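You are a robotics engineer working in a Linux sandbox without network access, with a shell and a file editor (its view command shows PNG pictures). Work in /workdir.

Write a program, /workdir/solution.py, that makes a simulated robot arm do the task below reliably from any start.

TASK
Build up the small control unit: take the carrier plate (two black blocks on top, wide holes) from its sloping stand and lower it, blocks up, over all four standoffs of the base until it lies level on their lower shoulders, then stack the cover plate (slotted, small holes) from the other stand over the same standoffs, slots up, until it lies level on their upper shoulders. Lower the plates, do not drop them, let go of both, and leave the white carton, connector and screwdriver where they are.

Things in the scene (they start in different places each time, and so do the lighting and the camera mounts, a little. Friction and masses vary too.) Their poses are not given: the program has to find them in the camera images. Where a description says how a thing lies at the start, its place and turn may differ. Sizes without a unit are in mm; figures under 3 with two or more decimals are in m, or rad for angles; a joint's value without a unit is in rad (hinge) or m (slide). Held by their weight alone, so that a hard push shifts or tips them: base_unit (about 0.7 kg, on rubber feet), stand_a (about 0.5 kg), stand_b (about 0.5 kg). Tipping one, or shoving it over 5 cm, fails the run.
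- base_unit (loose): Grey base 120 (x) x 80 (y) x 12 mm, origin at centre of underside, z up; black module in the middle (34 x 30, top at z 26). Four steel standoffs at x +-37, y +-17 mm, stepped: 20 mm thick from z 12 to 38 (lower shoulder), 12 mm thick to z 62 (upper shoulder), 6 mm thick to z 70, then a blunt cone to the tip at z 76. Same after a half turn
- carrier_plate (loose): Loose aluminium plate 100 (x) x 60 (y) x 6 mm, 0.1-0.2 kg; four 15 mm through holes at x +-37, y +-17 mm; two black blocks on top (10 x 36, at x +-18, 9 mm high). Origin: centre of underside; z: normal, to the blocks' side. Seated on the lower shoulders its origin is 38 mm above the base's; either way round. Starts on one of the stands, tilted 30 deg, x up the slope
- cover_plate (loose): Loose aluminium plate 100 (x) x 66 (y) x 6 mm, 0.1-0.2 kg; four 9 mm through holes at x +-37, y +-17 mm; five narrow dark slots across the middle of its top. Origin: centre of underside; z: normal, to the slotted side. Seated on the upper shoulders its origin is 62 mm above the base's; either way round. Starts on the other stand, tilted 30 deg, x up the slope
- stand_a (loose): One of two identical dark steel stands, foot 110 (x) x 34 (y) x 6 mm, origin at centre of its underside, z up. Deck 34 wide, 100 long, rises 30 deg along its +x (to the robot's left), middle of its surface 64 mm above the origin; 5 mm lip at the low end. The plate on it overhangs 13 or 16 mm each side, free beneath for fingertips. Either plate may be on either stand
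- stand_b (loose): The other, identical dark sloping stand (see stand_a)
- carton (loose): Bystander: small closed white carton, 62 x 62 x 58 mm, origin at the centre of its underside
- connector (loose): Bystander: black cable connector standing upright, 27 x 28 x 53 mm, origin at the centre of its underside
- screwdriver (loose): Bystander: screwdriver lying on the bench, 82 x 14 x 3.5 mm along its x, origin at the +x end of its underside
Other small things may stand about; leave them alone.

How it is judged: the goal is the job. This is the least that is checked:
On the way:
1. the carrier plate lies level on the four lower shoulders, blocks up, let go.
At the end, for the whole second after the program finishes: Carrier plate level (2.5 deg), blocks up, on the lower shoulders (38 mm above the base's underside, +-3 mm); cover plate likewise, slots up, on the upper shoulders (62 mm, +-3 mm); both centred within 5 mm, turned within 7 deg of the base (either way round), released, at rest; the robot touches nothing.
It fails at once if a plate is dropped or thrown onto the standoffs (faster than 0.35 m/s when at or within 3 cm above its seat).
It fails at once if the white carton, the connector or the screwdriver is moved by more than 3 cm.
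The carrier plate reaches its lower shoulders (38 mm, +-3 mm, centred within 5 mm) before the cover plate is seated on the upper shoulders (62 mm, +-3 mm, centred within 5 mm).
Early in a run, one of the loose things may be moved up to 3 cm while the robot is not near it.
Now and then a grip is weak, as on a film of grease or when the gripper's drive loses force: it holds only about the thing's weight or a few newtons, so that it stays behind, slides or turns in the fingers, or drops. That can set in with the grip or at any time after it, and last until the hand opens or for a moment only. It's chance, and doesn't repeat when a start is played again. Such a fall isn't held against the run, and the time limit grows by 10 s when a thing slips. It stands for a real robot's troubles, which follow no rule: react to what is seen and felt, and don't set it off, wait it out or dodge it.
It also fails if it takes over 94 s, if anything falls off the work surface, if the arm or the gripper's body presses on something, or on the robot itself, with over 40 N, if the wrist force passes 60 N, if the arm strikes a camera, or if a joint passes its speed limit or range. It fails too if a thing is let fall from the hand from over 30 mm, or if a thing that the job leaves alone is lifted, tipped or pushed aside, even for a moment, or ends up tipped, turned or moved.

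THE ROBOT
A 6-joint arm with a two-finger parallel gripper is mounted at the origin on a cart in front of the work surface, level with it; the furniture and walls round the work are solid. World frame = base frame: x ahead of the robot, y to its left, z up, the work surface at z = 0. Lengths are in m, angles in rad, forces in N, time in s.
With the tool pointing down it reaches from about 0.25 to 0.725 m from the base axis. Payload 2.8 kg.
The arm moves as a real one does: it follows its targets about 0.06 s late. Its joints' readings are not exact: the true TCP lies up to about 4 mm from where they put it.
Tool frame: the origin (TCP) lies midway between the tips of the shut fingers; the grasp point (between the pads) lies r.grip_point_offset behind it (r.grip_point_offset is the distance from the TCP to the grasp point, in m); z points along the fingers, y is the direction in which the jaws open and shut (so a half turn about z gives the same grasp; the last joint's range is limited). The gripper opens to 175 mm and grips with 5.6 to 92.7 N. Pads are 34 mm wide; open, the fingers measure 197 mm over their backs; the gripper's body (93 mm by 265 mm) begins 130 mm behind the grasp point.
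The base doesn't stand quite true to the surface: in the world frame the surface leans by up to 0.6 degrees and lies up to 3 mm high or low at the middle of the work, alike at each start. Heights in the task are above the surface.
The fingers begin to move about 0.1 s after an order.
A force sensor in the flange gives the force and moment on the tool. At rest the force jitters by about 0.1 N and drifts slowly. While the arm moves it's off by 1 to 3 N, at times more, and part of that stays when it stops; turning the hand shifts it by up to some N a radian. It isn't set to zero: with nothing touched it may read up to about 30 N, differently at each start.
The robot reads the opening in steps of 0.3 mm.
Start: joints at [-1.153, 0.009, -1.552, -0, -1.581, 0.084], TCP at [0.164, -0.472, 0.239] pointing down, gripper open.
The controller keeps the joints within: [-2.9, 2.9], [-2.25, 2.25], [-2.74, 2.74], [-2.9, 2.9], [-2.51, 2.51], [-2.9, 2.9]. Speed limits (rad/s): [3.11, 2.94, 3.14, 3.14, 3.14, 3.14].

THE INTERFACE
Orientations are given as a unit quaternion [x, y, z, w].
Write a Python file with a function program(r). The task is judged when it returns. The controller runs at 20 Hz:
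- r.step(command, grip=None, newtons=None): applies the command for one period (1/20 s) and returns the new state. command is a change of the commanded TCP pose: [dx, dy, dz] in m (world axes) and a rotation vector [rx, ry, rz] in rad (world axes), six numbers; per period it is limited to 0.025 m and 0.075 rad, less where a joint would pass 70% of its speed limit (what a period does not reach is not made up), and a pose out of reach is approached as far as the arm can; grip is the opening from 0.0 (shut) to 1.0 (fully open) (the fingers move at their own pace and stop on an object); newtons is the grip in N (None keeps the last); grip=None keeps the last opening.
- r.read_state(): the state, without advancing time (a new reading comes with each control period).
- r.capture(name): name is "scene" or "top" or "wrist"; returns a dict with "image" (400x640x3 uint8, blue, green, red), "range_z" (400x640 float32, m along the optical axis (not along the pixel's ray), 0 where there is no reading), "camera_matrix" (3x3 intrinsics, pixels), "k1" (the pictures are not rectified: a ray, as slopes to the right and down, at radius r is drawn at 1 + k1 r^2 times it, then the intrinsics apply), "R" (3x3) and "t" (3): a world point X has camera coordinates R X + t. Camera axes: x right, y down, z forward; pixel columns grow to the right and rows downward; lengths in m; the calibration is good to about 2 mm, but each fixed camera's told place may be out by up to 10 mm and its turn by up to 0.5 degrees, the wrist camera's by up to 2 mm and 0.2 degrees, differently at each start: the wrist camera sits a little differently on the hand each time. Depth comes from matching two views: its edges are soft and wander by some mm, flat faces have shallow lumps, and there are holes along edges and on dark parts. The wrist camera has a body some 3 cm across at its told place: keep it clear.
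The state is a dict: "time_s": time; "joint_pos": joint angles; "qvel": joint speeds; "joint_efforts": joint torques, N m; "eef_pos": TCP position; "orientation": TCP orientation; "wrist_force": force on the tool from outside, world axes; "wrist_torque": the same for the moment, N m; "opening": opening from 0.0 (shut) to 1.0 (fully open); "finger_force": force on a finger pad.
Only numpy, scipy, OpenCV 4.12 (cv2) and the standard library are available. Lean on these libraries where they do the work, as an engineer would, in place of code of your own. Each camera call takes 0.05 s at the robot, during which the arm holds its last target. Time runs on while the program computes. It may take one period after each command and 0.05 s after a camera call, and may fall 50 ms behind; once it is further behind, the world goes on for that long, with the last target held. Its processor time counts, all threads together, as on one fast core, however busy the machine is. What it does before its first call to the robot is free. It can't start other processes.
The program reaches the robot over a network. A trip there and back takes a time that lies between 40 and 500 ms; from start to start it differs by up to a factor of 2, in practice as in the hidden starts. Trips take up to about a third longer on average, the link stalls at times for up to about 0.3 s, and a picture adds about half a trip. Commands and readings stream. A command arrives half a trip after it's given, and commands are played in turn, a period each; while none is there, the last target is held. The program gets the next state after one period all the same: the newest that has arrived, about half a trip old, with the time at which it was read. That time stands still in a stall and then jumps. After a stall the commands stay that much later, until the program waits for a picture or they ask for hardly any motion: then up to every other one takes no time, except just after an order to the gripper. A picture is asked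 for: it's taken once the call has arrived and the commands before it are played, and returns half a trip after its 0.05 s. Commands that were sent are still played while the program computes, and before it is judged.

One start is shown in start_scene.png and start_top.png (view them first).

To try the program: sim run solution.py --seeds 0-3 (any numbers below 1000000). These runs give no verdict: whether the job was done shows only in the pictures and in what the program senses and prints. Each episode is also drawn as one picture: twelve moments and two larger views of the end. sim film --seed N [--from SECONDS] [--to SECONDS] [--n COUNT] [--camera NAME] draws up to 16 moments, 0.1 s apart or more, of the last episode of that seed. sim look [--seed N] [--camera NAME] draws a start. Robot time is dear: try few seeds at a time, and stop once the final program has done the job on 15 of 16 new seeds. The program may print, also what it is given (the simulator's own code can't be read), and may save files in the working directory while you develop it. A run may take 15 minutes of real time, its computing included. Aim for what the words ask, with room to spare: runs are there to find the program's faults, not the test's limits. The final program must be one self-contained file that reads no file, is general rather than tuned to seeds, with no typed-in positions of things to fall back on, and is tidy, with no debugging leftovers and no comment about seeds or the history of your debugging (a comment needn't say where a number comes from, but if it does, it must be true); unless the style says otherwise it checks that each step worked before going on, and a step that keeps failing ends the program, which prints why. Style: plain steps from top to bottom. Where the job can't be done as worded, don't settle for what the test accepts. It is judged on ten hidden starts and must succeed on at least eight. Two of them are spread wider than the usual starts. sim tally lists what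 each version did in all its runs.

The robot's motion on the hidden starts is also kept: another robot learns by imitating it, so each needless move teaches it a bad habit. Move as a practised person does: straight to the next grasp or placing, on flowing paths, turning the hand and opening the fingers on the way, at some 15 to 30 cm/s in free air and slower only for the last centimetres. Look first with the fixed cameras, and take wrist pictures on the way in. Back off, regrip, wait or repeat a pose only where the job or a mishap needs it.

View /workdir/start_scene.png

View /workdir/start_top.png

```bash
cd /workdir; ls -la; sim --help; sim run --help; sim look --help; sim film --help; nproc; python3 -V; python3 -c "import scipy,numpy;print(scipy.__version__,numpy.__version__)"; pip list 2>/dev/null
```

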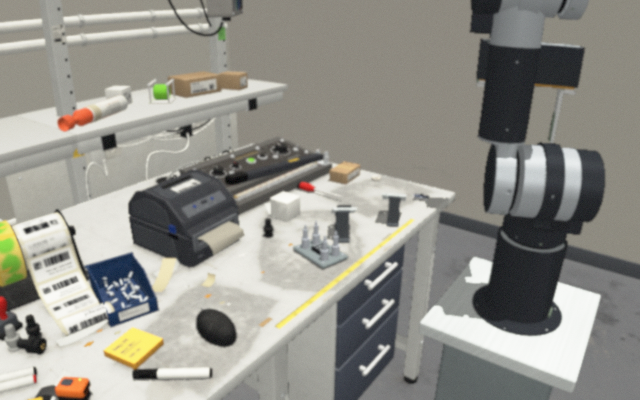

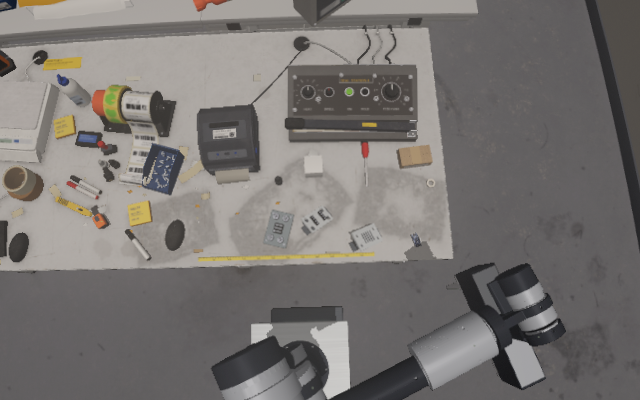

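```text
total 668
drwxr-xr-x  3 agent agent   4096 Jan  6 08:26 .
drwxr-xr-x 23 root  root    4096 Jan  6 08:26 ..
drwxr-xr-x  2 agent agent   4096 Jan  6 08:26 pics
-rw-r--r--  1 agent agent 390335 Jan  1  1970 start_scene.png
-rw-r--r--  1 agent agent 277368 Jan  1  1970 start_top.png
usage: sim [-h] {run,look,film,tally} ...

positional arguments:
  {run,look,film,tally}

options:
  -h, --help            show this help message and exit
usage: sim run [-h] [--seeds SEEDS] [--film] program

positional arguments:
  program

options:
  -h, --help     show this help message and exit
  --seeds SEEDS
  --film
usage: sim look [-h] [--seed SEED] [--camera CAMERA]

options:
  -h, --help       show this help message and exit
  --seed SEED
  --camera CAMERA
usage: sim film [-h] [--seed SEED] [--from START] [--to STOP] [--n N]
                [--camera CAMERA]

options:
  -h, --help       show this help message and exit
  --seed SEED
  --from START
  --to STOP
  --n N
  --camera CAMERA
4
Python 3.13.15
1.16.1 2.3.5
```

```bash
cd /workdir; mkdir -p d; cat > grab.py <<'E'
import numpy as np, pickle, time, os
def program(r):
    s=r.read_state(); print(s, r.grip_point_offset)
    print([a for a in dir(r) if not a.startswith('__')])
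    out={'s':s}
    for n in ['top','scene','wrist']:
        out[n]=r.capture(n); print(n, r.read_state()['time_s'], {k:v for k,v in out[n].items() if k not in('image','range_z')})
    k=len(os.listdir('d'))
    pickle.dump(out,open('d/g%d_%d.pkl'%(k,int(out['top']['image'].sum())%9973),'wb'))
E
sim run grab.py --seeds 0-3; ls d pics; sim look --seed 1 --camera wrist
```

```text
seed 0: ran (2.13 s, 0.06 s of it while the program computed)
  peaks (forces smoothed over 0.04 s; joint_speed as a share of its limit): {'wrist_N': 0.04, 'joint_speed': 0.0}
  printed:
    {'time_s': 0.0, 'joint_pos': array([-1.15341798e+00,  8.92062223e-03, -1.55297158e+00,  1.14498089e-04,
           -1.58089761e+00,  8.35603870e-02]), 'qvel': array([ 0.00098243, -0.00069322, -0.00189854, -0.00075695, -0.0015115 ,
            0.00019472]), 'joint_efforts': array([ 1.88166340e-01, -2.60800063e+01,  2.56382954e+01, -1.18270765e+00,
           -2.01971955e-02,  3.81727377e-03]), 'eef_pos': array([ 0.16370609, -0.4720832 ,  0.2379206 ]), 'orientation': array([ 8.14755532e-01, -5.79804330e-01, -4.85776406e-04, -3.54392311e-04]), 'wrist_force': array([ 3.03298328,  5.38734096, -8.99559691]), 'wrist_torque': array([ 0.17728871, -0.01876742,  0.04927008]), 'finger_force': 0.0, 'opening': 0.9992911855493312} 0.0115
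    ['PlanningError', 'capture', 'grip_point_offset', 'read_state', 'step']
    top 0.2333 {'camera_matrix': array([[405.27887985,   0.        , 319.95528634],
           [  0.        , 405.27887985, 198.04732588],
           [  0.        ,   0.        ,   1.        ]]), 'k1': -0.07253475707312376, 'R': array([[-0.00729032, -0.99997122,  0.00209962],
           [-0.98026176,  0.00673175, -0.19758939],
           [ 0.19756957, -0.00349866, -0.98028262]]), 't': array([-0.0519011 ,  0.56061164,  1.27486065])}
    scene 0.525 {'camera_matrix': array([[483.6213794 ,   0.        , 317.92193007],
           [  0.        , 483.6213794 , 194.92351137],
           [  0.        ,   0.        ,   1.        ]]), 'k1': -0.1125748939970735, 'R': array([[-0.84410583, -0.53592093, -0.01655602],
           [-0.21250325,  0.3627348 , -0.90733998],
           [ 0.49226793, -0.76237276, -0.4200715 ]]), 't': array([0.39103702, 0.20009439, 0.98433082])}
    wrist 0.7167 {'camera_matrix': array([[331.2429952 ,   0.        , 320.29196036],
           [  0.        , 331.2429952 , 200.37561902],
           [  0.        ,   0.        ,   1.        ]]), 'k1': 0.023937290454641866, 'R': array([[-0.94485112, -0.32749811, -0.0011651 ],
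           [-0.32049479,  0.92390253,  0.20901484],
           [-0.06737553,  0.19786132, -0.97791177]]), 't': array([-0.01463662,  0.4610322 ,  0.58840026])}
seed 1: ran (1.87 s)
  peaks (forces smoothed over 0.04 s; joint_speed as a share of its limit): {'wrist_N': 0.04, 'joint_speed': 0.0}
  printed:
    {'time_s': 0.0, 'joint_pos': array([-1.15339953e+00,  8.93752961e-03, -1.55299731e+00,  9.61343796e-05,
           -1.58089239e+00,  8.36091849e-02]), 'qvel': array([-0.0001671 ,  0.00011712, -0.00165337, -0.00013429,  0.00168728,
            0.00164516]), 'joint_efforts': array([ 1.90243732e-01, -2.60925683e+01,  2.56430368e+01, -1.18128499e+00,
           -9.61126634e-03,  8.90631690e-03]), 'eef_pos': array([ 0.16370428, -0.47207488,  0.23790038]), 'orientation': array([ 8.14746674e-01, -5.79816760e-01, -5.06567010e-04, -3.56015509e-04]), 'wrist_force': array([ 0.68013612, -5.45108702, -2.32814012]), 'wrist_torque': array([0.01732794, 0.00299189, 0.00946567]), 'finger_force': 0.0, 'opening': 0.9992911855493312} 0.0115
    ['PlanningError', 'capture', 'grip_point_offset', 'read_state', 'step']
    top 0.1417 {'camera_matrix': array([[405.27887985,   0.        , 319.95528634],
           [  0.        , 405.27887985, 198.04732588],
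           [  0.        ,   0.        ,   1.        ]]), 'k1': -0.07253475707312376, 'R': array([[-0.01884963, -0.99982006,  0.00212954],
           [-0.98458865,  0.018192  , -0.17393749],
           [ 0.17386745, -0.00537538, -0.98475439]]), 't': array([-0.05776916,  0.52400062,  1.28126224])}
    scene 0.3167 {'camera_matrix': array([[483.6213794 ,   0.        , 317.92193007],
           [  0.        , 483.6213794 , 194.92351137],
           [  0.        ,   0.        ,   1.        ]]), 'k1': -0.1125748939970735, 'R': array([[-8.23110535e-01, -5.67880669e-01,  7.69794113e-04],
           [-2.40140437e-01,  3.46840792e-01, -9.06660926e-01],
           [ 5.14608217e-01, -7.46467019e-01, -4.21859422e-01]]), 't': array([0.43715856, 0.20701364, 0.97862216])}
    wrist 0.525 {'camera_matrix': array([[331.2429952 ,   0.        , 320.29196036],
           [  0.        , 331.2429952 , 200.37561902],
           [  0.        ,   0.        ,   1.        ]]), 'k1': 0.023937290454641866, 'R': array([[-0.94485118, -0.32749794, -0.0011651 ],
           [-0.32049459,  0.9239025 ,  0.2090153 ],
           [-0.06737564,  0.19786176, -0.97791168]]), 't': array([-0.0146341 ,  0.46103239,  0.58839958])}
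seed 2: ran (2.01 s)
  peaks (forces smoothed over 0.04 s; joint_speed as a share of its limit): {'wrist_N': 0.04, 'joint_speed': 0.0}
  printed:
    {'time_s': 0.0, 'joint_pos': array([-1.15337470e+00,  8.93816108e-03, -1.55298544e+00,  1.12777693e-04,
           -1.58091247e+00,  8.36239857e-02]), 'qvel': array([-0.0003744 , -0.00092075,  0.00082323,  0.00053466,  0.00088181,
           -0.00102758]), 'joint_efforts': array([ 1.88200754e-01, -2.61010126e+01,  2.56379211e+01, -1.18289862e+00,
           -1.93279487e-02, -6.91519454e-03]), 'eef_pos': array([ 0.1637208 , -0.47206495,  0.23790511]), 'orientation': array([ 8.14749625e-01, -5.79812606e-01, -5.06134137e-04, -3.65416985e-04]), 'wrist_force': array([-0.23072043, -1.81807135, -7.80365537]), 'wrist_torque': array([ 0.04355404, -0.11669671,  0.02689101]), 'finger_force': 0.0, 'opening': 0.9992911855493312} 0.0115
    ['PlanningError', 'capture', 'grip_point_offset', 'read_state', 'step']
    top 0.2417 {'camera_matrix': array([[405.27887985,   0.        , 319.95528634],
           [  0.        , 405.27887985, 198.04732588],
           [  0.        ,   0.        ,   1.        ]]), 'k1': -0.07253475707312376, 'R': array([[-0.02511669, -0.99965785, -0.0073027 ],
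           [-0.98057121,  0.02605745, -0.19442507],
           [ 0.19454883,  0.0022775 , -0.98089019]]), 't': array([-0.052563  ,  0.54798656,  1.3052046 ])}
    scene 0.4583 {'camera_matrix': array([[483.6213794 ,   0.        , 317.92193007],
           [  0.        , 483.6213794 , 194.92351137],
           [  0.        ,   0.        ,   1.        ]]), 'k1': -0.1125748939970735, 'R': array([[-0.82830272, -0.56023233,  0.00737214],
           [-0.24447417,  0.34955288, -0.90445849],
           [ 0.50412994, -0.75096773, -0.42649793]]), 't': array([0.3966969 , 0.20823097, 0.986574  ])}
    wrist 0.6583 {'camera_matrix': array([[331.2429952 ,   0.        , 320.29196036],
           [  0.        , 331.2429952 , 200.37561902],
           [  0.        ,   0.        ,   1.        ]]), 'k1': 0.023937290454641866, 'R': array([[-0.94485126, -0.32749768, -0.00116505],
           [-0.32049436,  0.92390269,  0.20901481],
           [-0.06737547,  0.19786129, -0.97791178]]), 't': array([-0.01463232,  0.46103256,  0.58839901])}
seed 3: ran (2.12 s, 0.1 s of it while the program computed)
  peaks (forces smoothed over 0.04 s; joint_speed as a share of its limit): {'wrist_N': 0.04, 'joint_speed': 0.0}
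  printed:
    {'time_s': 0.0, 'joint_pos': array([-1.15339260e+00,  8.93484157e-03, -1.55300387e+00,  1.10681123e-04,
           -1.58086756e+00,  8.35994640e-02]), 'qvel': array([-6.48157291e-04,  6.54646329e-04, -5.19401883e-05,  8.65556930e-04,
           -4.53825275e-04, -6.37214881e-04]), 'joint_efforts': array([ 1.80182865e-01, -2.61151999e+01,  2.56357629e+01, -1.17215114e+00,
           -1.48073914e-02, -1.38839642e-03]), 'eef_pos': array([ 0.16371605, -0.4720783 ,  0.23789772]), 'orientation': array([ 8.14751548e-01, -5.79809921e-01, -4.93844153e-04, -3.56931921e-04]), 'wrist_force': array([2.63867808, 0.20294798, 0.66354499]), 'wrist_torque': array([-0.00825343, -0.0336512 ,  0.02583049]), 'finger_force': 0.0, 'opening': 0.9992911855493312} 0.0115
    ['PlanningError', 'capture', 'grip_point_offset', 'read_state', 'step']
    top 0.2667 {'camera_matrix': array([[405.27887985,   0.        , 319.95528634],
           [  0.        , 405.27887985, 198.04732588],
           [  0.        ,   0.        ,   1.        ]]), 'k1': -0.07253475707312376, 'R': array([[-1.21463085e-02, -9.99925095e-01, -1.50746803e-03],
           [-9.83475052e-01,  1.22188020e-02, -1.80630902e-01],
           [ 1.80635791e-01, -7.11441459e-04, -9.83549798e-01]]), 't': array([-0.06429033,  0.54212386,  1.30400794])}
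    scene 0.5167 {'camera_matrix': array([[483.6213794 ,   0.        , 317.92193007],
           [  0.        , 483.6213794 , 194.92351137],
           [  0.        ,   0.        ,   1.        ]]), 'k1': -0.1125748939970735, 'R': array([[-0.82058218, -0.57085246,  0.02779112],
           [-0.25817851,  0.32686407, -0.90912251],
           [ 0.5098909 , -0.75318481, -0.41560067]]), 't': array([0.41068003, 0.23239168, 0.98840053])}
    wrist 0.7583 {'camera_matrix': array([[331.2429952 ,   0.        , 320.29196036],
           [  0.        , 331.2429952 , 200.37561902],
           [  0.        ,   0.        ,   1.        ]]), 'k1': 0.023937290454641866, 'R': array([[-0.94485104, -0.32749833, -0.00116544],
           [-0.32049507,  0.92390244,  0.20901479],
           [-0.06737524,  0.19786136, -0.97791178]]), 't': array([-0.0146353 ,  0.46103305,  0.58839978])}
4 run
d:
g0_5025.pkl
g1_1752.pkl
g2_3726.pkl
g3_3932.pkl

pics:
picture: /workdir/pics/look_1.png
```

```bash
cd /workdir; cat > v.py <<'E'
import numpy as np,cv2,pickle,glob
from scipy.spatial.transform import Rotation as Ro
def rays(c):
    K=c['camera_matrix'];u,v=np.meshgrid(np.arange(640.),np.arange(400.))
    xd=(u-K[0,2])/K[0,0];yd=(v-K[1,2])/K[1,1];x,y=xd,yd
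    for _ in range(8):
        f=1+c['k1']*(x*x+y*y);x=xd/f;y=yd/f
    return np.dstack([x,y,np.ones_like(x)])
def cloud(c):
    return (rays(c)*c['range_z'][...,None]-c['t'])@c['R']
if __name__=='__main__':
  rows=[]
  for f in sorted(glob.glob('d/g*.pkl')):
    d=pickle.load(open(f,'rb'));c=d['top'];P=cloud(c)
    z=cv2.applyColorMap(np.clip((P[...,2]+.01)/.11*255,0,255).astype('u1'),cv2.COLORMAP_TURBO);z[c['range_z']==0]=0
    sl=np.s_[130:280,220:460]
    rows.append(np.hstack([cv2.resize(a[sl],None,fx=3,fy=3,interpolation=cv2.INTER_CUBIC) for a in (c['image'],z)]))
    w=d['wrist'];s=d['s'];Rt=Ro.from_quat(s['orientation']).as_matrix()
    print(Rt.T@(-w['R'].T@w['t']-s['eef_pos']),'\n',Rt.T@w['R'].T, -c['R'].T@c['t'],-d['scene']['R'].T@d['scene']['t'])
  cv2.imwrite('pics/a.png',np.vstack(rows))
E
python3 v.py
```

View /workdir/pics/a.png

View /workdir/pics/look_1.png

```text
[ 0.07387737  0.01528501 -0.24121591] 
 [[-1.48995999e-04 -9.78166459e-01 -2.07822898e-01]
 [ 9.99999320e-01  9.46403872e-05 -1.16238370e-03]
 [ 1.15667319e-03 -2.07822930e-01  9.78165779e-01]] [ 0.2968339  -0.06998189  1.38038416] [-0.10698119  0.90292548  0.61063917]
[ 0.07388068  0.01529071 -0.2412101 ] 
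 [[-1.43037541e-04 -9.78172662e-01 -2.07793702e-01]
 [ 9.99999321e-01  1.00441498e-04 -1.16118327e-03]
 [ 1.15670884e-03 -2.07793727e-01  9.78171983e-01]] [ 0.2820936  -0.06979675  1.38642086] [-0.11786928  0.89033992  0.60618353]
[ 0.07387952  0.01527655 -0.24121413] 
 [[-1.32579642e-04 -9.78170437e-01 -2.07804182e-01]
 [ 9.99999304e-01  1.13979771e-04 -1.17452493e-03]
 [ 1.17257104e-03 -2.07804193e-01  9.78169741e-01]] [ 0.29206634 -0.06040412  1.35299499] [-0.09406485  0.90696229  0.60019563]
[ 0.07387899  0.01527504 -0.24119254] 
 [[-1.62977877e-04 -9.78163105e-01 -2.07838671e-01]
 [ 9.99999324e-01  7.98282231e-05 -1.15985532e-03]
 [ 1.15111908e-03 -2.07838720e-01  9.78162431e-01]] [ 0.2972941  -0.0512132   1.36060363] [-0.11195716  0.88741073  0.60151698]
```

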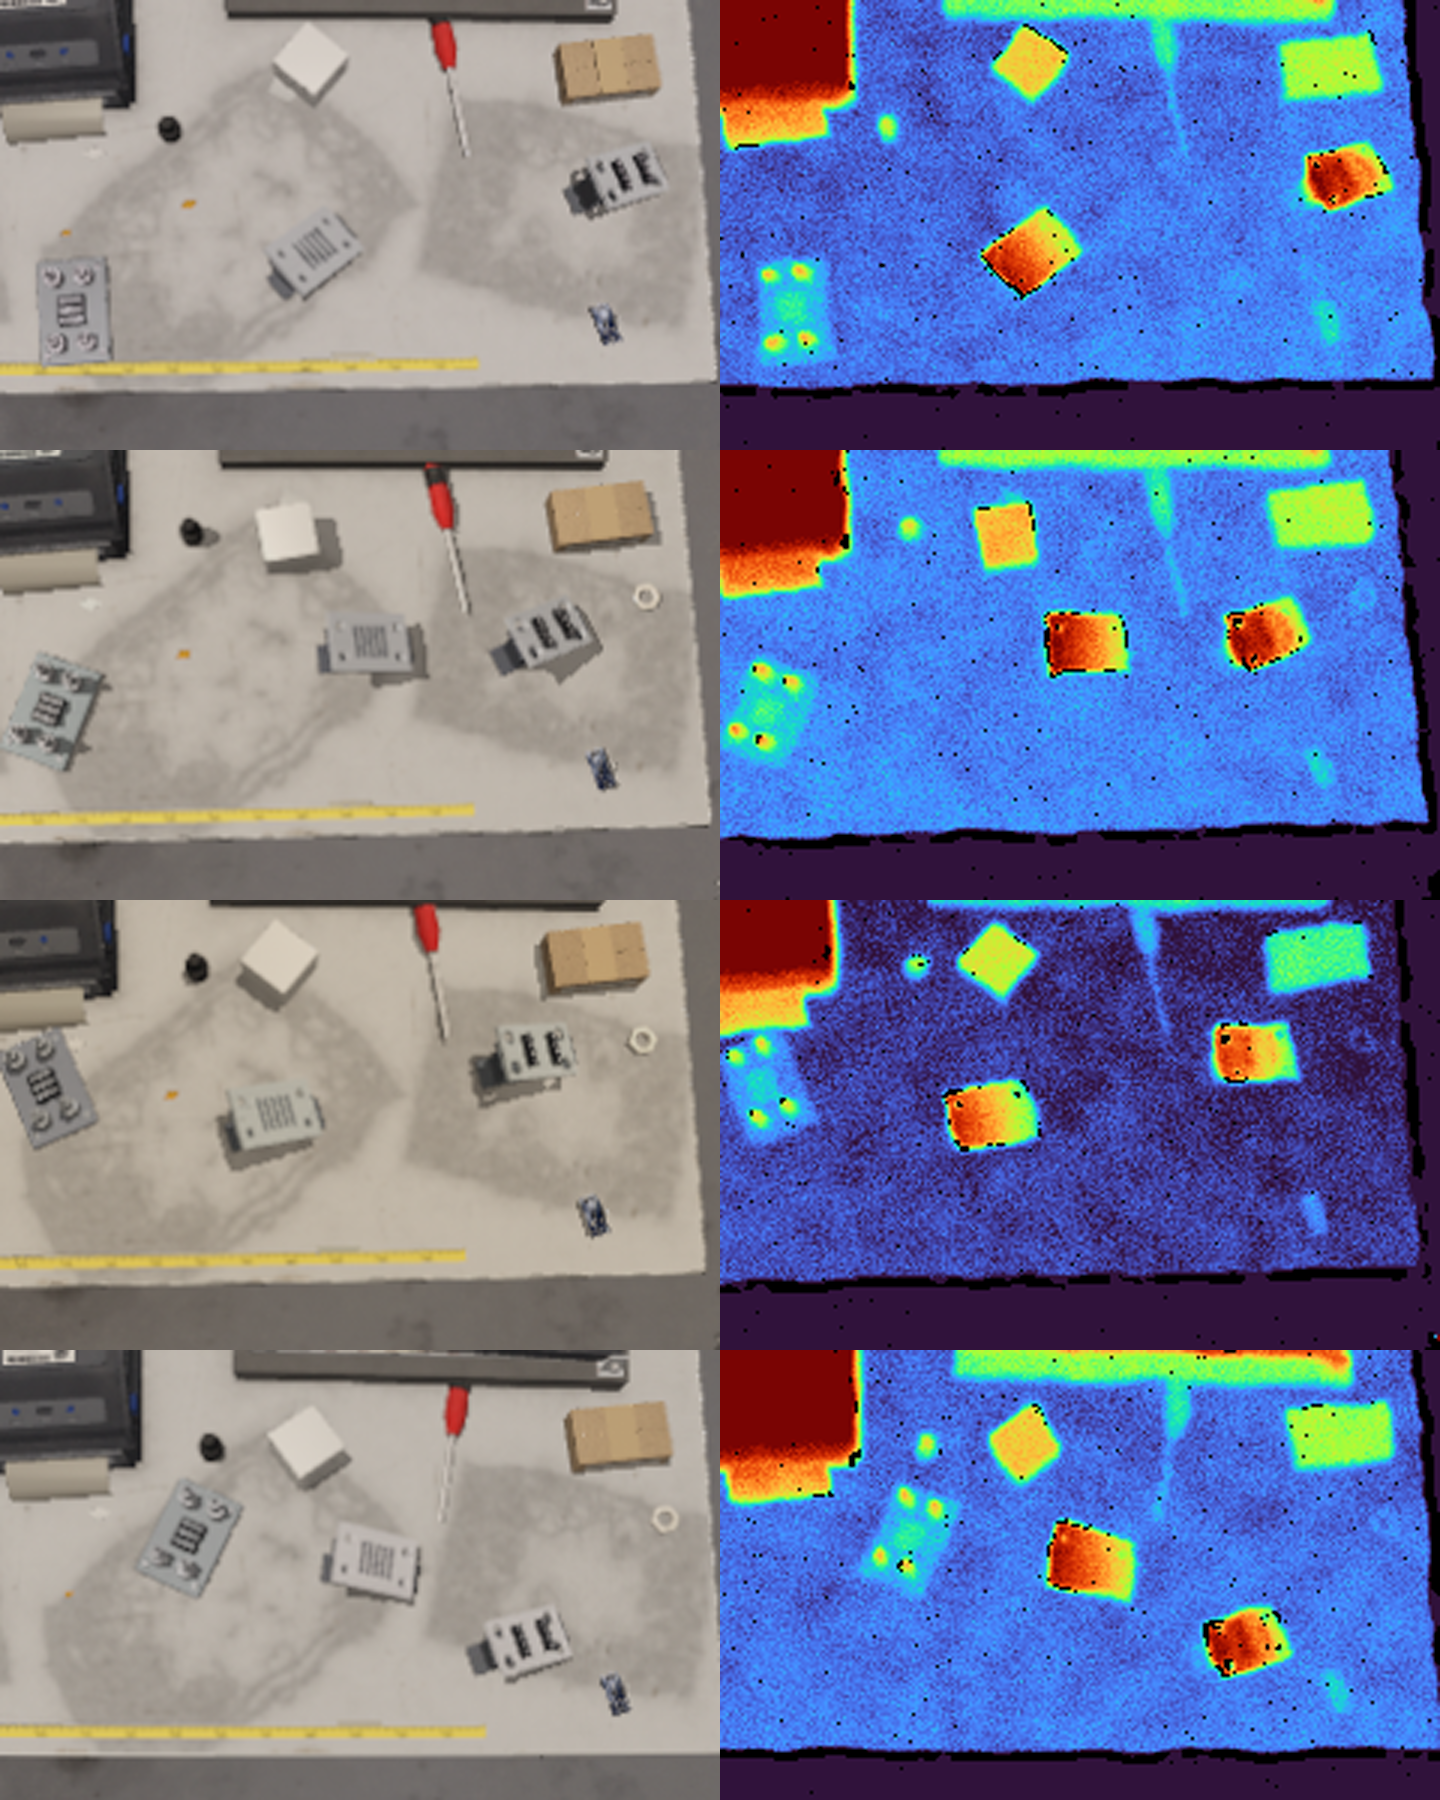

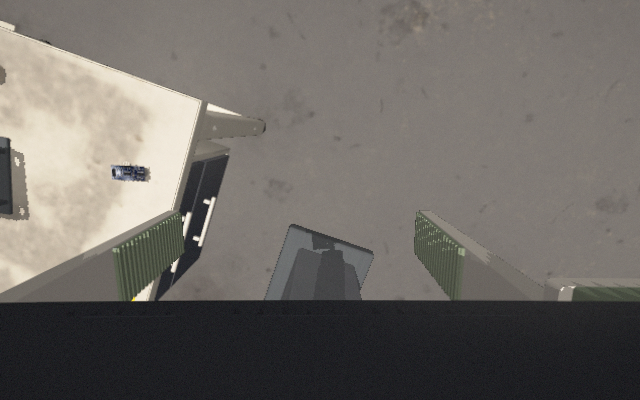

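```bash
cd /workdir; cat > c1.py <<'E'
from v import *
import time
rows=[]
for f in sorted(glob.glob('d/g*.pkl')):
    d=pickle.load(open(f,'rb'));c=d['top'];P=cloud(c)[c['range_z']>0]
    m=(P[:,0]>.2)&(P[:,0]<.85)&(abs(P[:,1])<.6)&(P[:,2]>-.05);P=P[m]
    q=P[abs(P[:,2])<.025]
    for th in(.012,.006,.004):
        A=np.c_[q[:,:2],np.ones(len(q))];w=np.linalg.lstsq(A,q[:,2],rcond=None)[0]
        q=P[abs(P[:,2]-P[:,:2]@w[:2]-w[2])<th]
    h=P[:,2]-P[:,:2]@w[:2]-w[2]
    print(w,h[abs(h)<.01].std())
    H=np.full((217,400),-1.);i=((.85-P[:,0])/.003).astype(int);j=((.6-P[:,1])/.003).astype(int)
    np.maximum.at(H,(i,j),h)
    print('printer',np.percentile(h[(abs(P[:,0]-.7)<.1)&(abs(P[:,1]-.2)<.1)],[90,99]))
    z=cv2.applyColorMap(np.clip((H+.01)/.21*255,0,255).astype('u1'),cv2.COLORMAP_TURBO);z[H<-.5]=0
    rows.append(cv2.resize(z,None,fx=2,fy=2,interpolation=0))
cv2.imwrite('pics/a.png',np.vstack([np.hstack(rows[:2]),np.hstack(rows[2:])]))
E
python3 c1.py
```

View /workdir/pics/a.png

```text
[-0.0075621  -0.00589422  0.00887704] 0.0036278393928466995
printer [0.16608575 0.17069126]
[-0.00272553  0.00300395  0.00996064] 0.0035750524320652274
printer [0.16475059 0.17001701]
[-0.0075557   0.00729277  0.00101362] 0.0035355438798008506
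printer [0.16572439 0.1705931 ]
[-0.00579796  0.00129119  0.00875432] 0.0036218535623343514
printer [0.16410123 0.16970968]
```

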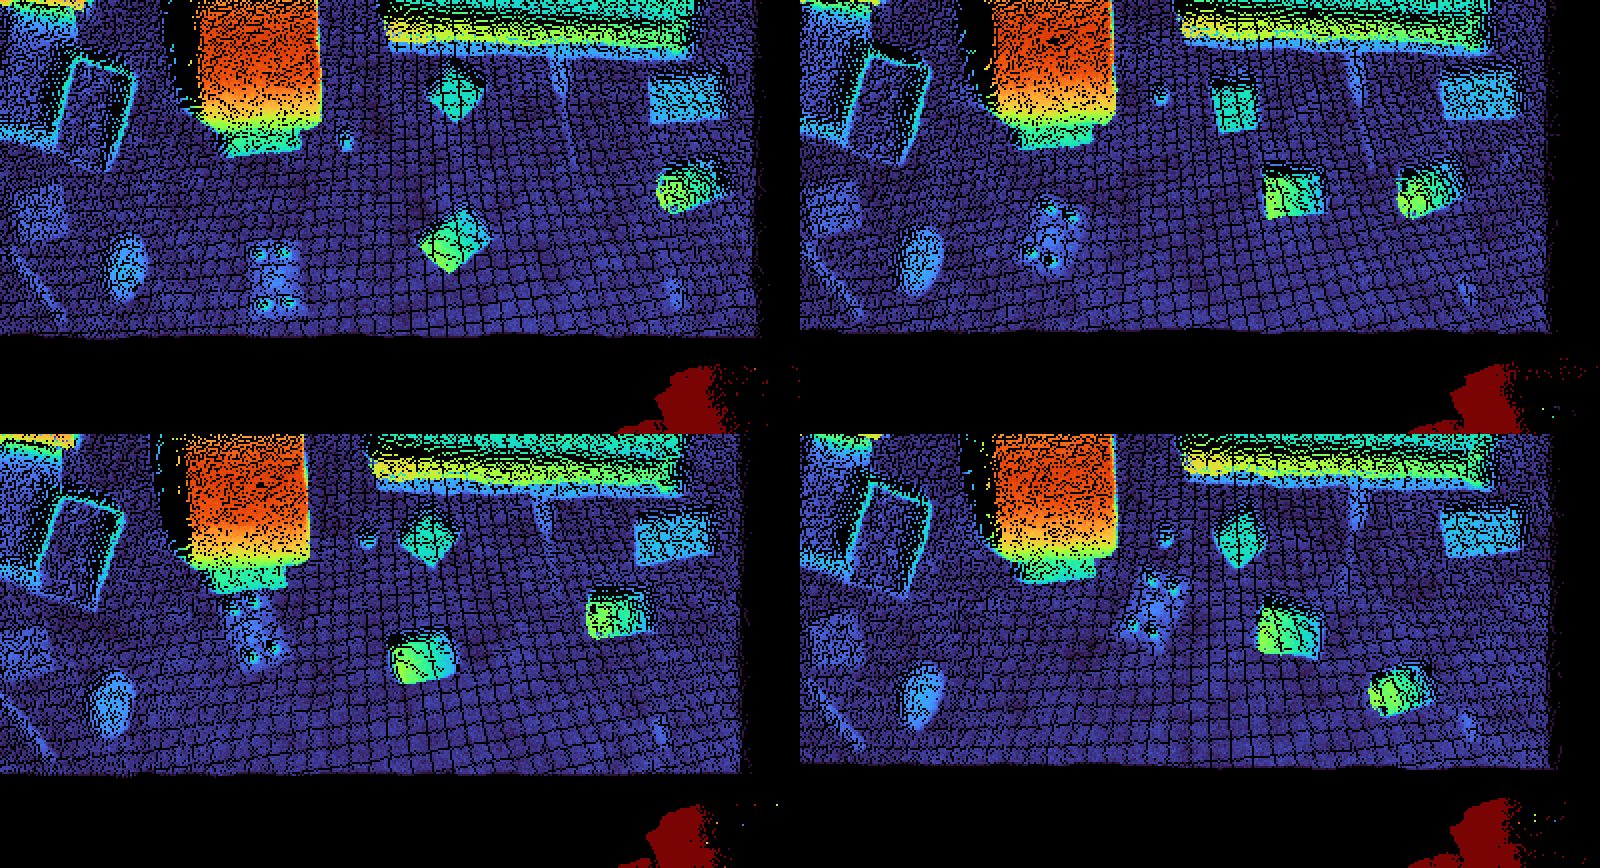

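```bash
cd /workdir; cat > core.py <<'E'
import cv2
import numpy as np
from scipy.spatial.transform import Rotation, Slerp
cv2.setNumThreads(1)
DT=.05
def pose(p=(0,0,0),R=None):
    T=np.eye(4);T[:3,3]=p
    if R is not None:T[:3,:3]=R
    return T
def rot(v): return Rotation.from_rotvec(v).as_matrix()
def apply(T,P): return P@T[:3,:3].T+T[:3,3]
HOLES=np.array([[x,y] for x in(-.037,.037) for y in(-.017,.017)])
def cloud(c):
    v,u=np.nonzero(c['range_z'])
    K=c['camera_matrix'];xd=(np.c_[u,v]-K[:2,2])/K[0,0];x=xd
    for _ in range(4): x=xd/(1+c['k1']*(x*x).sum(1,keepdims=True))
    return (np.c_[x,np.ones(len(x))]*c['range_z'][v,u,None]-c['t'])@c['R']
CELL=.004;X0,Y0=.2,-.6;NX,NY=150,300
def hmap(c):
    P=cloud(c);P=P[(P[:,0]>X0)&(P[:,0]<X0+NX*CELL)&(P[:,1]>Y0)&(P[:,1]<Y0+NY*CELL)&(P[:,2]>-.04)]
    A=np.c_[P[:,:2],np.ones(len(P))];h=P[:,2]
    for th in(.025,.012,.006,.005):
        m=abs(h)<th;w=np.linalg.lstsq(A[m],P[m,2],rcond=None)[0];h=P[:,2]-A@w
    idx=((P[:,0]-X0)/CELL).astype(int)*NY+((P[:,1]-Y0)/CELL).astype(int)
    s,n=[cv2.GaussianBlur(np.bincount(idx,k,NX*NY).reshape(NX,NY).astype('f4'),(5,5),.7) for k in(np.minimum(h,.14),None)]
    return s/np.maximum(n,1e-6)
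def tmpl(kind,yaw):
    g=np.arange(-21,22)*CELL;X,Y=np.meshgrid(g,g,indexing='ij')
    x=X*np.cos(yaw)+Y*np.sin(yaw);y=-X*np.sin(yaw)+Y*np.cos(yaw)
    if kind=='base':
        a,b=.06,.04;T=np.where((abs(x)<a)&(abs(y)<b),.012,0);T[(abs(x)<.017)&(abs(y)<.015)]=.026
        r=np.hypot(abs(x)-.037,abs(y)-.017);T[r<.01]=.038;T[r<.006]=.065
    else:
        a,b=.0433,.0315;T=np.where((abs(x)<a)&(abs(y)<b),.072+x*np.tan(np.pi/6),0)
    return cv2.GaussianBlur(T.astype('f4'),(5,5),1.),((abs(x)<a+.012)&(abs(y)<b+.012)).astype('f4')
def find(H,kind,n):
    yaws=np.radians(np.arange(0,180 if kind=='base' else 360,10))
    E=[]
    for y in yaws:
        T,M=tmpl(kind,y);E.append(cv2.matchTemplate(H,T,cv2.TM_SQDIFF,mask=M)/(T*T*M).sum())
    E=np.array(E);out=[]
    for _ in range(n):
        k,i,j=np.unravel_index(E.argmin(),E.shape)
        out.append((X0+(i+21.5)*CELL,Y0+(j+21.5)*CELL,yaws[k],E[k,i,j]))
        E[:,max(i-15,0):i+16,max(j-15,0):j+16]=9
    return out
class Arm:
    def __init__(s,r):
        s.r=r;s.s=r.read_state();s.cmd=s.meas();s.log=[]
    def meas(s): return pose(s.s['eef_pos'],Rotation.from_quat(s.s['orientation']).as_matrix())
    def step(s,T,**k):
        d=np.r_[T[:3,3]-s.cmd[:3,3],Rotation.from_matrix(T[:3,:3]@s.cmd[:3,:3].T).as_rotvec()]
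        s.s=s.r.step(d,**k);s.cmd=T.copy();s.log.append((T.copy(),s.s))
    def go(s,T,v=.2,**k):
        A=s.cmd;rv=Rotation.from_matrix(T[:3,:3]@A[:3,:3].T).as_rotvec()
        n=int(max(np.linalg.norm(T[:3,3]-A[:3,3])/v,np.linalg.norm(rv)/.8,.3)*1.5/DT)+1
        for i in range(1,n+1):
            u=i/n;u=u*u*(3-2*u)
            s.step(pose(A[:3,3]+u*(T[:3,3]-A[:3,3]),rot(rv*u)@A[:3,:3]),**k)
    def wait(s,n,**k):
        for _ in range(n): s.step(s.cmd,**k)
E
cat > t.py <<'E'
from core import *
import glob,pickle,time
for f in sorted(glob.glob('d/g*.pkl')):
    d=pickle.load(open(f,'rb'));t=time.time();H=hmap(d['top']);t1=time.time()
    print(np.round(find(H,'base',2),3),'\n',np.round(find(H,'plate',3),3),t1-t,time.time()-t1)
E
python3 t.py
cat core.py > ex1.py; cat >> ex1.py <<'E'
import pickle,os
def program(r):
    a=Arm(r);top=r.capture('top');H=hmap(top);b=find(H,'base',1)[0];ps=find(H,'plate',2);print(b,ps)
    pics=[top]
    def pic():
        c=r.capture('wrist');a.s=r.read_state();c['s']=a.s;c['cmd']=a.cmd;pics.append(c)
    FL=pose(R=rot([0,np.pi,0]))
    for p in sorted(ps,key=lambda p:p[1]):
        P=pose([p[0],p[1],.07],rot([0,0,p[2]])@rot([0,-np.pi/6,0]))
        a.go(P@pose([0,0,.09])@FL,grip=.6);pic();a.wait(4);pic()
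        if p[1]==max(q[1] for q in ps):break
    a.go(P@pose([0,0,-.012])@FL,v=.1);a.wait(20,grip=.2,newtons=20);pic()
    a.go(P@pose([0,0,.06])@FL,v=.1);pic()
    yaw=(b[2]+np.pi/2)%np.pi-np.pi/2
    B=pose([b[0],b[1],0],rot([0,0,yaw]));FX=pose(R=rot([np.pi,0,0]))
    for off in([-.03,-.1,.11],[-.09,-.03,.10],[-.06,0,.09],[0,0,.085]):
        a.go(B@pose(off)@FX);pic()
    pickle.dump((pics,a.log,b,ps),open('d/e%d.pkl'%int(top['image'].sum()%9973),'wb'))
E
sim run ex1.py --seeds 0-1; ls d
```

```text
[[0.434 0.19  0.175 0.093]
 [0.45  0.414 2.793 0.503]] 
 [[ 0.49  -0.082  2.269  0.035]
 [ 0.574 -0.438  1.92   0.079]
 [ 0.706 -0.078  5.585  0.172]] 0.11950492858886719 2.0272622108459473
[[0.498 0.222 2.793 0.06 ]
 [0.458 0.422 2.793 0.435]] 
 [[ 0.562 -0.138  1.745  0.05 ]
 [ 0.566 -0.346  1.92   0.069]
 [ 0.698 -0.054  3.142  0.123]] 0.16463851928710938 2.000302314758301
[[0.446 0.434 2.618 0.42 ]
 [0.522 0.23  2.094 0.561]] 
 [[ 0.514 -0.034  1.745  0.037]
 [ 0.582 -0.326  1.745  0.058]
 [ 0.702 -0.05   2.443  0.157]] 0.10970878601074219 1.6215083599090576
[[0.59  0.07  2.793 0.059]
 [0.458 0.422 2.618 0.47 ]] 
 [[ 0.466 -0.302  1.92   0.056]
 [ 0.554 -0.13   1.396  0.068]
 [ 0.698 -0.066  2.269  0.166]] 0.06826305389404297 1.5562655925750732
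seed 0: ran (17.34 s, 0.62 s of it while the program computed)
  peaks (forces smoothed over 0.04 s; joint_speed as a share of its limit): {'wrist_N': 2.86, 'joint_speed': 0.21}
  printed:
    (np.float64(0.5900000000000001), np.float64(0.07000000000000006), np.float64(2.792526803190927), np.float32(0.05856136)) [(np.float64(0.466), np.float64(-0.302), np.float64(1.9198621771937625), np.float32(0.056031235)), (np.float64(0.554), np.float64(-0.12999999999999995), np.float64(1.3962634015954636), np.float32(0.06829785))]
seed 1: ran (19.0 s, 0.66 s of it while the program computed)
  peaks (forces smoothed over 0.04 s; joint_speed as a share of its limit): {'wrist_N': 4.19, 'joint_speed': 0.7}
  printed:
    (np.float64(0.446), np.float64(0.43400000000000005), np.float64(2.6179938779914944), np.float32(0.41972205)) [(np.float64(0.514), np.float64(-0.03399999999999992), np.float64(1.7453292519943295), np.float32(0.037263863)), (np.float64(0.5820000000000001), np.float64(-0.32599999999999996), np.float64(1.7453292519943295), np.float32(0.057757765))]
seed 0 drawn, picture: /workdir/pics/film_6_0.png
seed 1 drawn, picture: /workdir/pics/film_6_1.png
2 run
e3726.pkl
e3932.pkl
g0_5025.pkl
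g1_1752.pkl
g2_3726.pkl
g3_3932.pkl
```

```bash
cd /workdir; cat > t.py <<'E'
from v import *
pics,log,b,ps=pickle.load(open('d/e3932.pkl','rb'))
ims=[]
for i in (1,3,5,7,8,9,10):
    c=pics[i];ims.append(c['image'])
c=pics[8];P=cloud(c);z=cv2.applyColorMap(np.clip((P[...,2]+.01)/.13*255,0,255).astype('u1'),cv2.COLORMAP_TURBO);z[c['range_z']==0]=0
ims.append(z)
cv2.imwrite('pics/a.png',np.vstack([np.hstack(ims[i:i+2]) for i in range(0,8,2)]))
np.set_printoptions(precision=2,suppress=True,linewidth=170)
for c in pics[1:]:
    s=c['s'];Rt=Ro.from_quat(s['orientation']).as_matrix()
    print(s['time_s'],(s['eef_pos']-c['cmd'][:3,3])*1e3,Ro.from_matrix(Rt@c['cmd'][:3,:3].T).as_rotvec(degrees=True),1e3*Rt.T@(-c['R'].T@c['t']-s['eef_pos']),s['opening']*175,s['wrist_force'],s['finger_force'])
for T,s in log[110:175]: print(round(s['time_s'],2),T[:3,3]*1e3,s['eef_pos']*1e3,round(s['opening']*175,1),round(s['finger_force'],1),s['wrist_force'])
E
python3 t.py
```

View /workdir/pics/a.png

```text
3.775 [ 0.26  0.13 -0.27] [-0.02  0.05  0.04] [  73.87   15.48 -241.05] 104.86795472733509 [ 2.43  5.08 -7.84] 0.0
4.2167 [0.34 0.06 0.14] [-0.04  0.01  0.04] [  74.13   15.26 -240.81] 104.86795472733509 [ 3.03  5.16 -6.99] 0.0
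5.875 [-0.22 -0.35  1.74] [-0.09 -0.03  0.01] [  74.68   15.27 -241.99] 104.86795472733509 [ 5.26  3.7  -6.27] 0.0
6.3167 [-0.08 -0.43  0.81] [-0.07  0.01 -0.02] [  73.65   15.31 -241.59] 104.86795472733509 [ 5.05  4.01 -7.12] 0.0
9.1333 [ 0.15 -0.19  0.48] [-0.06  0.01  0.  ] [  73.87   15.26 -241.21] 66.26271864639305 [ 4.89  4.34 -6.33] 19.74705204840575
10.5083 [ 0.17 -0.52  0.73] [-0.07 -0.   -0.01] [  73.89   15.24 -240.69] 66.26271864639305 [ 5.19  4.7  -8.45] 19.749316062634534
13.55 [ 0.08 -0.23  0.64] [-0.03 -0.07  0.01] [  74.04   15.65 -241.19] 66.26271864639305 [ -1.85   4.56 -10.64] 19.749606422074066
14.525 [-0.22  0.95  0.85] [-0.04 -0.1   0.19] [  75.     16.7  -241.43] 66.26271864639305 [ -1.35   4.13 -10.39] 19.748605937948014
15.225 [ 0.23 -1.73 -1.02] [-0.08  0.05 -0.12] [  72.55   17.6  -242.34] 66.26271864639305 [-1.05  4.49 -9.72] 19.749700047277656
15.9833 [1.21 0.5  0.1 ] [-0.04 -0.15  0.05] [  71.37   14.57 -242.42] 66.26271864639305 [-1.08  5.19 -9.76] 19.749193249799646
7.36 [ 552.87 -136.4    81.25] [ 551.23 -146.77   99.82] 104.9 0.0 [ 5.34  4.07 -6.27]
7.42 [ 553.24 -134.33   77.62] [ 551.72 -143.54   94.07] 104.9 0.0 [ 4.22  4.65 -6.9 ]
7.47 [ 553.58 -132.4    74.22] [ 552.14 -141.18   89.93] 104.9 0.0 [ 4.98  4.68 -6.86]
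7.52 [ 553.89 -130.62   71.09] [ 552.47 -139.28   86.56] 104.9 0.0 [ 5.37  4.33 -6.92]
7.58 [ 554.18 -129.01   68.25] [ 552.9  -136.71   82.02] 104.9 0.0 [ 5.58  4.57 -7.99]
7.62 [ 554.43 -127.59   65.76] [ 553.2  -135.01   78.97] 104.9 0.0 [ 5.16  4.2  -7.49]
7.67 [ 554.64 -126.38   63.64] [ 553.6  -132.7    74.93] 104.9 0.0 [ 4.11  4.35 -7.28]
7.72 [ 554.81 -125.41   61.93] [ 553.89 -130.91   71.76] 104.9 0.0 [ 4.48  4.81 -7.92]
7.77 [ 554.94 -124.69   60.66] [ 554.12 -129.56   69.37] 104.9 0.0 [ 4.92  4.7  -7.05]
7.82 [ 555.01 -124.24   59.88] [ 554.4  -128.09   66.8 ] 104.9 0.0 [ 5.37  4.47 -7.26]
7.88 [ 555.04 -124.09   59.61] [ 554.63 -126.65   64.25] 104.9 0.0 [ 5.4   4.86 -6.54]
7.92 [ 555.04 -124.09   59.61] [ 554.81 -125.79   62.78] 104.9 0.0 [ 5.13  5.58 -6.73]
7.97 [ 555.04 -124.09   59.61] [ 554.94 -124.91   61.22] 104.9 0.0 [ 4.55  3.9  -7.3 ]
8.03 [ 555.04 -124.09   59.61] [ 555.01 -124.47   60.41] 104.9 0.0 [ 5.03  4.27 -7.42]
8.07 [ 555.04 -124.09   59.61] [ 555.06 -124.27   60.08] 104.9 0.0 [ 5.38  4.67 -7.04]
8.12 [ 555.04 -124.09   59.61] [ 555.13 -124.3    60.11] 104.9 0.0 [ 5.22  4.18 -6.46]
8.16 [ 555.04 -124.09   59.61] [ 555.11 -124.31   60.07] 102.0 0.0 [ 5.23  4.14 -6.68]
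8.21 [ 555.04 -124.09   59.61] [ 555.12 -124.33   60.08] 93.1 0.0 [ 5.2   4.27 -6.57]
8.28 [ 555.04 -124.09   59.61] [ 555.05 -124.24   60.09] 77.5 0.2 [ 1.73  7.49 -5.58]
8.32 [ 555.04 -124.09   59.61] [ 555.15 -124.27   60.07] 67.4 0.2 [ 5.08  5.27 -6.14]
8.38 [ 555.04 -124.09   59.61] [ 555.24 -124.3    60.1 ] 66.3 19.7 [ 5.04  4.33 -6.67]
8.42 [ 555.04 -124.09   59.61] [ 555.22 -124.3    60.09] 66.3 19.7 [ 5.02  4.36 -6.36]
8.47 [ 555.04 -124.09   59.61] [ 555.21 -124.27   60.09] 66.3 19.7 [ 4.97  4.28 -6.22]
8.53 [ 555.04 -124.09   59.61] [ 555.22 -124.29   60.08] 66.3 19.7 [ 4.79  4.3  -6.32]
8.57 [ 555.04 -124.09   59.61] [ 555.21 -124.27   60.08] 66.3 19.7 [ 4.93  4.2  -6.37]
8.62 [ 555.04 -124.09   59.61] [ 555.23 -124.28   60.1 ] 66.3 19.7 [ 5.01  4.2  -6.37]
8.68 [ 555.04 -124.09   59.61] [ 555.19 -124.26   60.07] 66.3 19.7 [ 4.87  4.24 -6.43]
8.72 [ 555.04 -124.09   59.61] [ 555.22 -124.3    60.1 ] 66.3 19.7 [ 4.97  4.25 -6.3 ]
8.78 [ 555.04 -124.09   59.61] [ 555.22 -124.28   60.09] 66.3 19.7 [ 5.2   4.24 -6.42]
8.82 [ 555.04 -124.09   59.61] [ 555.23 -124.26   60.09] 66.3 19.7 [ 4.89  4.27 -6.36]
8.86 [ 555.04 -124.09   59.61] [ 555.21 -124.28   60.09] 66.3 19.7 [ 4.98  4.23 -6.47]
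9.18 [ 555.   -124.3    59.98] [ 555.22 -124.29   60.09] 66.3 19.7 [ 4.81  4.25 -6.27]
9.23 [ 554.9  -124.92   61.06] [ 555.21 -124.28   60.09] 66.3 19.7 [ 4.86  4.27 -6.36]
9.28 [ 554.72 -125.89   62.77] [ 555.2  -124.28   60.08] 66.3 19.7 [ 4.93  4.42 -6.2 ]
9.34 [ 554.5  -127.18   65.04] [ 555.22 -124.29   60.08] 66.3 19.7 [ 5.    4.31 -6.38]
9.39 [ 554.22 -128.75   67.81] [ 555.22 -124.31   60.09] 66.3 19.7 [ 4.8   4.43 -6.32]
9.43 [ 553.9  -130.56   70.99] [ 555.2  -124.29   60.17] 66.3 19.7 [ 5.06  4.12 -8.3 ]
9.45 [ 553.55 -132.57   74.53] [ 555.17 -124.28   60.4 ] 66.3 19.8 [ 5.12  4.07 -7.94]
9.53 [ 553.16 -134.75   78.35] [ 554.61 -124.64   62.37] 66.3 19.7 [ 5.16  4.82 -9.85]
9.59 [ 552.76 -137.04   82.38] [ 554.33 -126.27   66.1 ] 66.3 19.7 [ 6.24  4.61 -8.38]
9.64 [ 552.34 -139.41   86.54] [ 554.17 -128.51   69.77] 66.3 19.7 [ 6.59  3.06 -8.37]
9.69 [ 551.92 -141.82   90.78] [ 553.9  -131.22   73.91] 66.3 19.7 [ 5.71  3.91 -8.95]
9.72 [ 551.49 -144.23   95.02] [ 553.76 -132.62   76.08] 66.3 19.7 [ 4.29  4.02 -9.56]
9.79 [ 551.07 -146.6    99.19] [ 553.21 -136.76   82.78] 66.3 19.7 [ 4.5   4.74 -8.42]
9.83 [ 550.67 -148.89  103.22] [ 552.87 -139.05   86.55] 66.3 19.7 [ 5.33  4.73 -8.2 ]
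9.88 [ 550.29 -151.06  107.04] [ 552.41 -141.68   90.98] 66.3 19.7 [ 4.38  3.6  -8.65]
9.93 [ 549.93 -153.07  110.58] [ 551.94 -144.27   95.35] 66.3 19.7 [ 4.05  4.7  -9.03]
9.98 [ 549.61 -154.88  113.76] [ 551.49 -146.78   99.6 ] 66.3 19.7 [ 3.86  4.84 -9.18]
10.04 [ 549.34 -156.45  116.53] [ 550.98 -149.53  104.33] 66.3 19.7 [ 4.97  5.32 -8.85]
10.09 [ 549.11 -157.75  118.8 ] [ 550.58 -151.74  108.15] 66.3 19.7 [ 5.66  4.46 -8.03]
10.14 [ 548.94 -158.72  120.51] [ 550.19 -153.76  111.62] 66.3 19.7 [ 5.54  4.9  -9.24]
10.19 [ 548.83 -159.33  121.59] [ 549.88 -155.58  114.8 ] 66.3 19.7 [ 4.66  5.01 -8.01]
10.23 [ 548.79 -159.54  121.96] [ 549.63 -156.91  117.08] 66.3 19.7 [ 4.09  4.56 -8.16]
10.56 [ 548.77 -159.41  121.95] [ 548.97 -160.05  122.7 ] 66.3 19.7 [ 4.97  4.71 -8.46]
10.59 [ 548.71 -159.    121.92] [ 548.95 -160.05  122.68] 66.3 19.7 [ 5.19  4.69 -8.6 ]
10.64 [ 548.61 -158.33  121.86] [ 548.94 -160.05  122.68] 66.3 19.7 [ 4.96  4.46 -8.76]
10.71 [ 548.48 -157.42  121.79] [ 548.93 -160.12  122.69] 66.3 19.7 [ 5.23  4.61 -8.35]
10.76 [ 548.31 -156.26  121.69] [ 548.68 -160.43  122.56] 66.3 19.7 [ 4.56  4.12 -8.14]
10.81 [ 548.11 -154.88  121.58] [ 548.43 -160.77  122.55] 66.3 19.7 [ 4.46  3.48 -8.34]
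10.86 [ 547.88 -153.28  121.45] [ 548.29 -160.52  122.6 ] 66.3 19.7 [ 4.34  3.61 -8.53]
10.91 [ 547.62 -151.47  121.3 ] [ 548.41 -159.72  122.83] 66.3 19.7 [ 5.72  3.64 -8.77]
10.94 [ 547.32 -149.45  121.13] [ 548.45 -159.    122.94] 66.3 19.7 [ 5.06  3.36 -9.26]
11.01 [ 547.01 -147.25  120.95] [ 548.34 -156.93  123.07] 66.3 19.7 [ 5.04  3.39 -8.53]
11.06 [ 546.66 -144.87  120.76] [ 548.   -154.81  122.94] 66.3 19.7 [ 5.4   4.04 -8.05]
11.11 [ 546.29 -142.32  120.55] [ 547.43 -152.39  122.67] 66.3 19.7 [ 4.63  2.84 -9.19]
```

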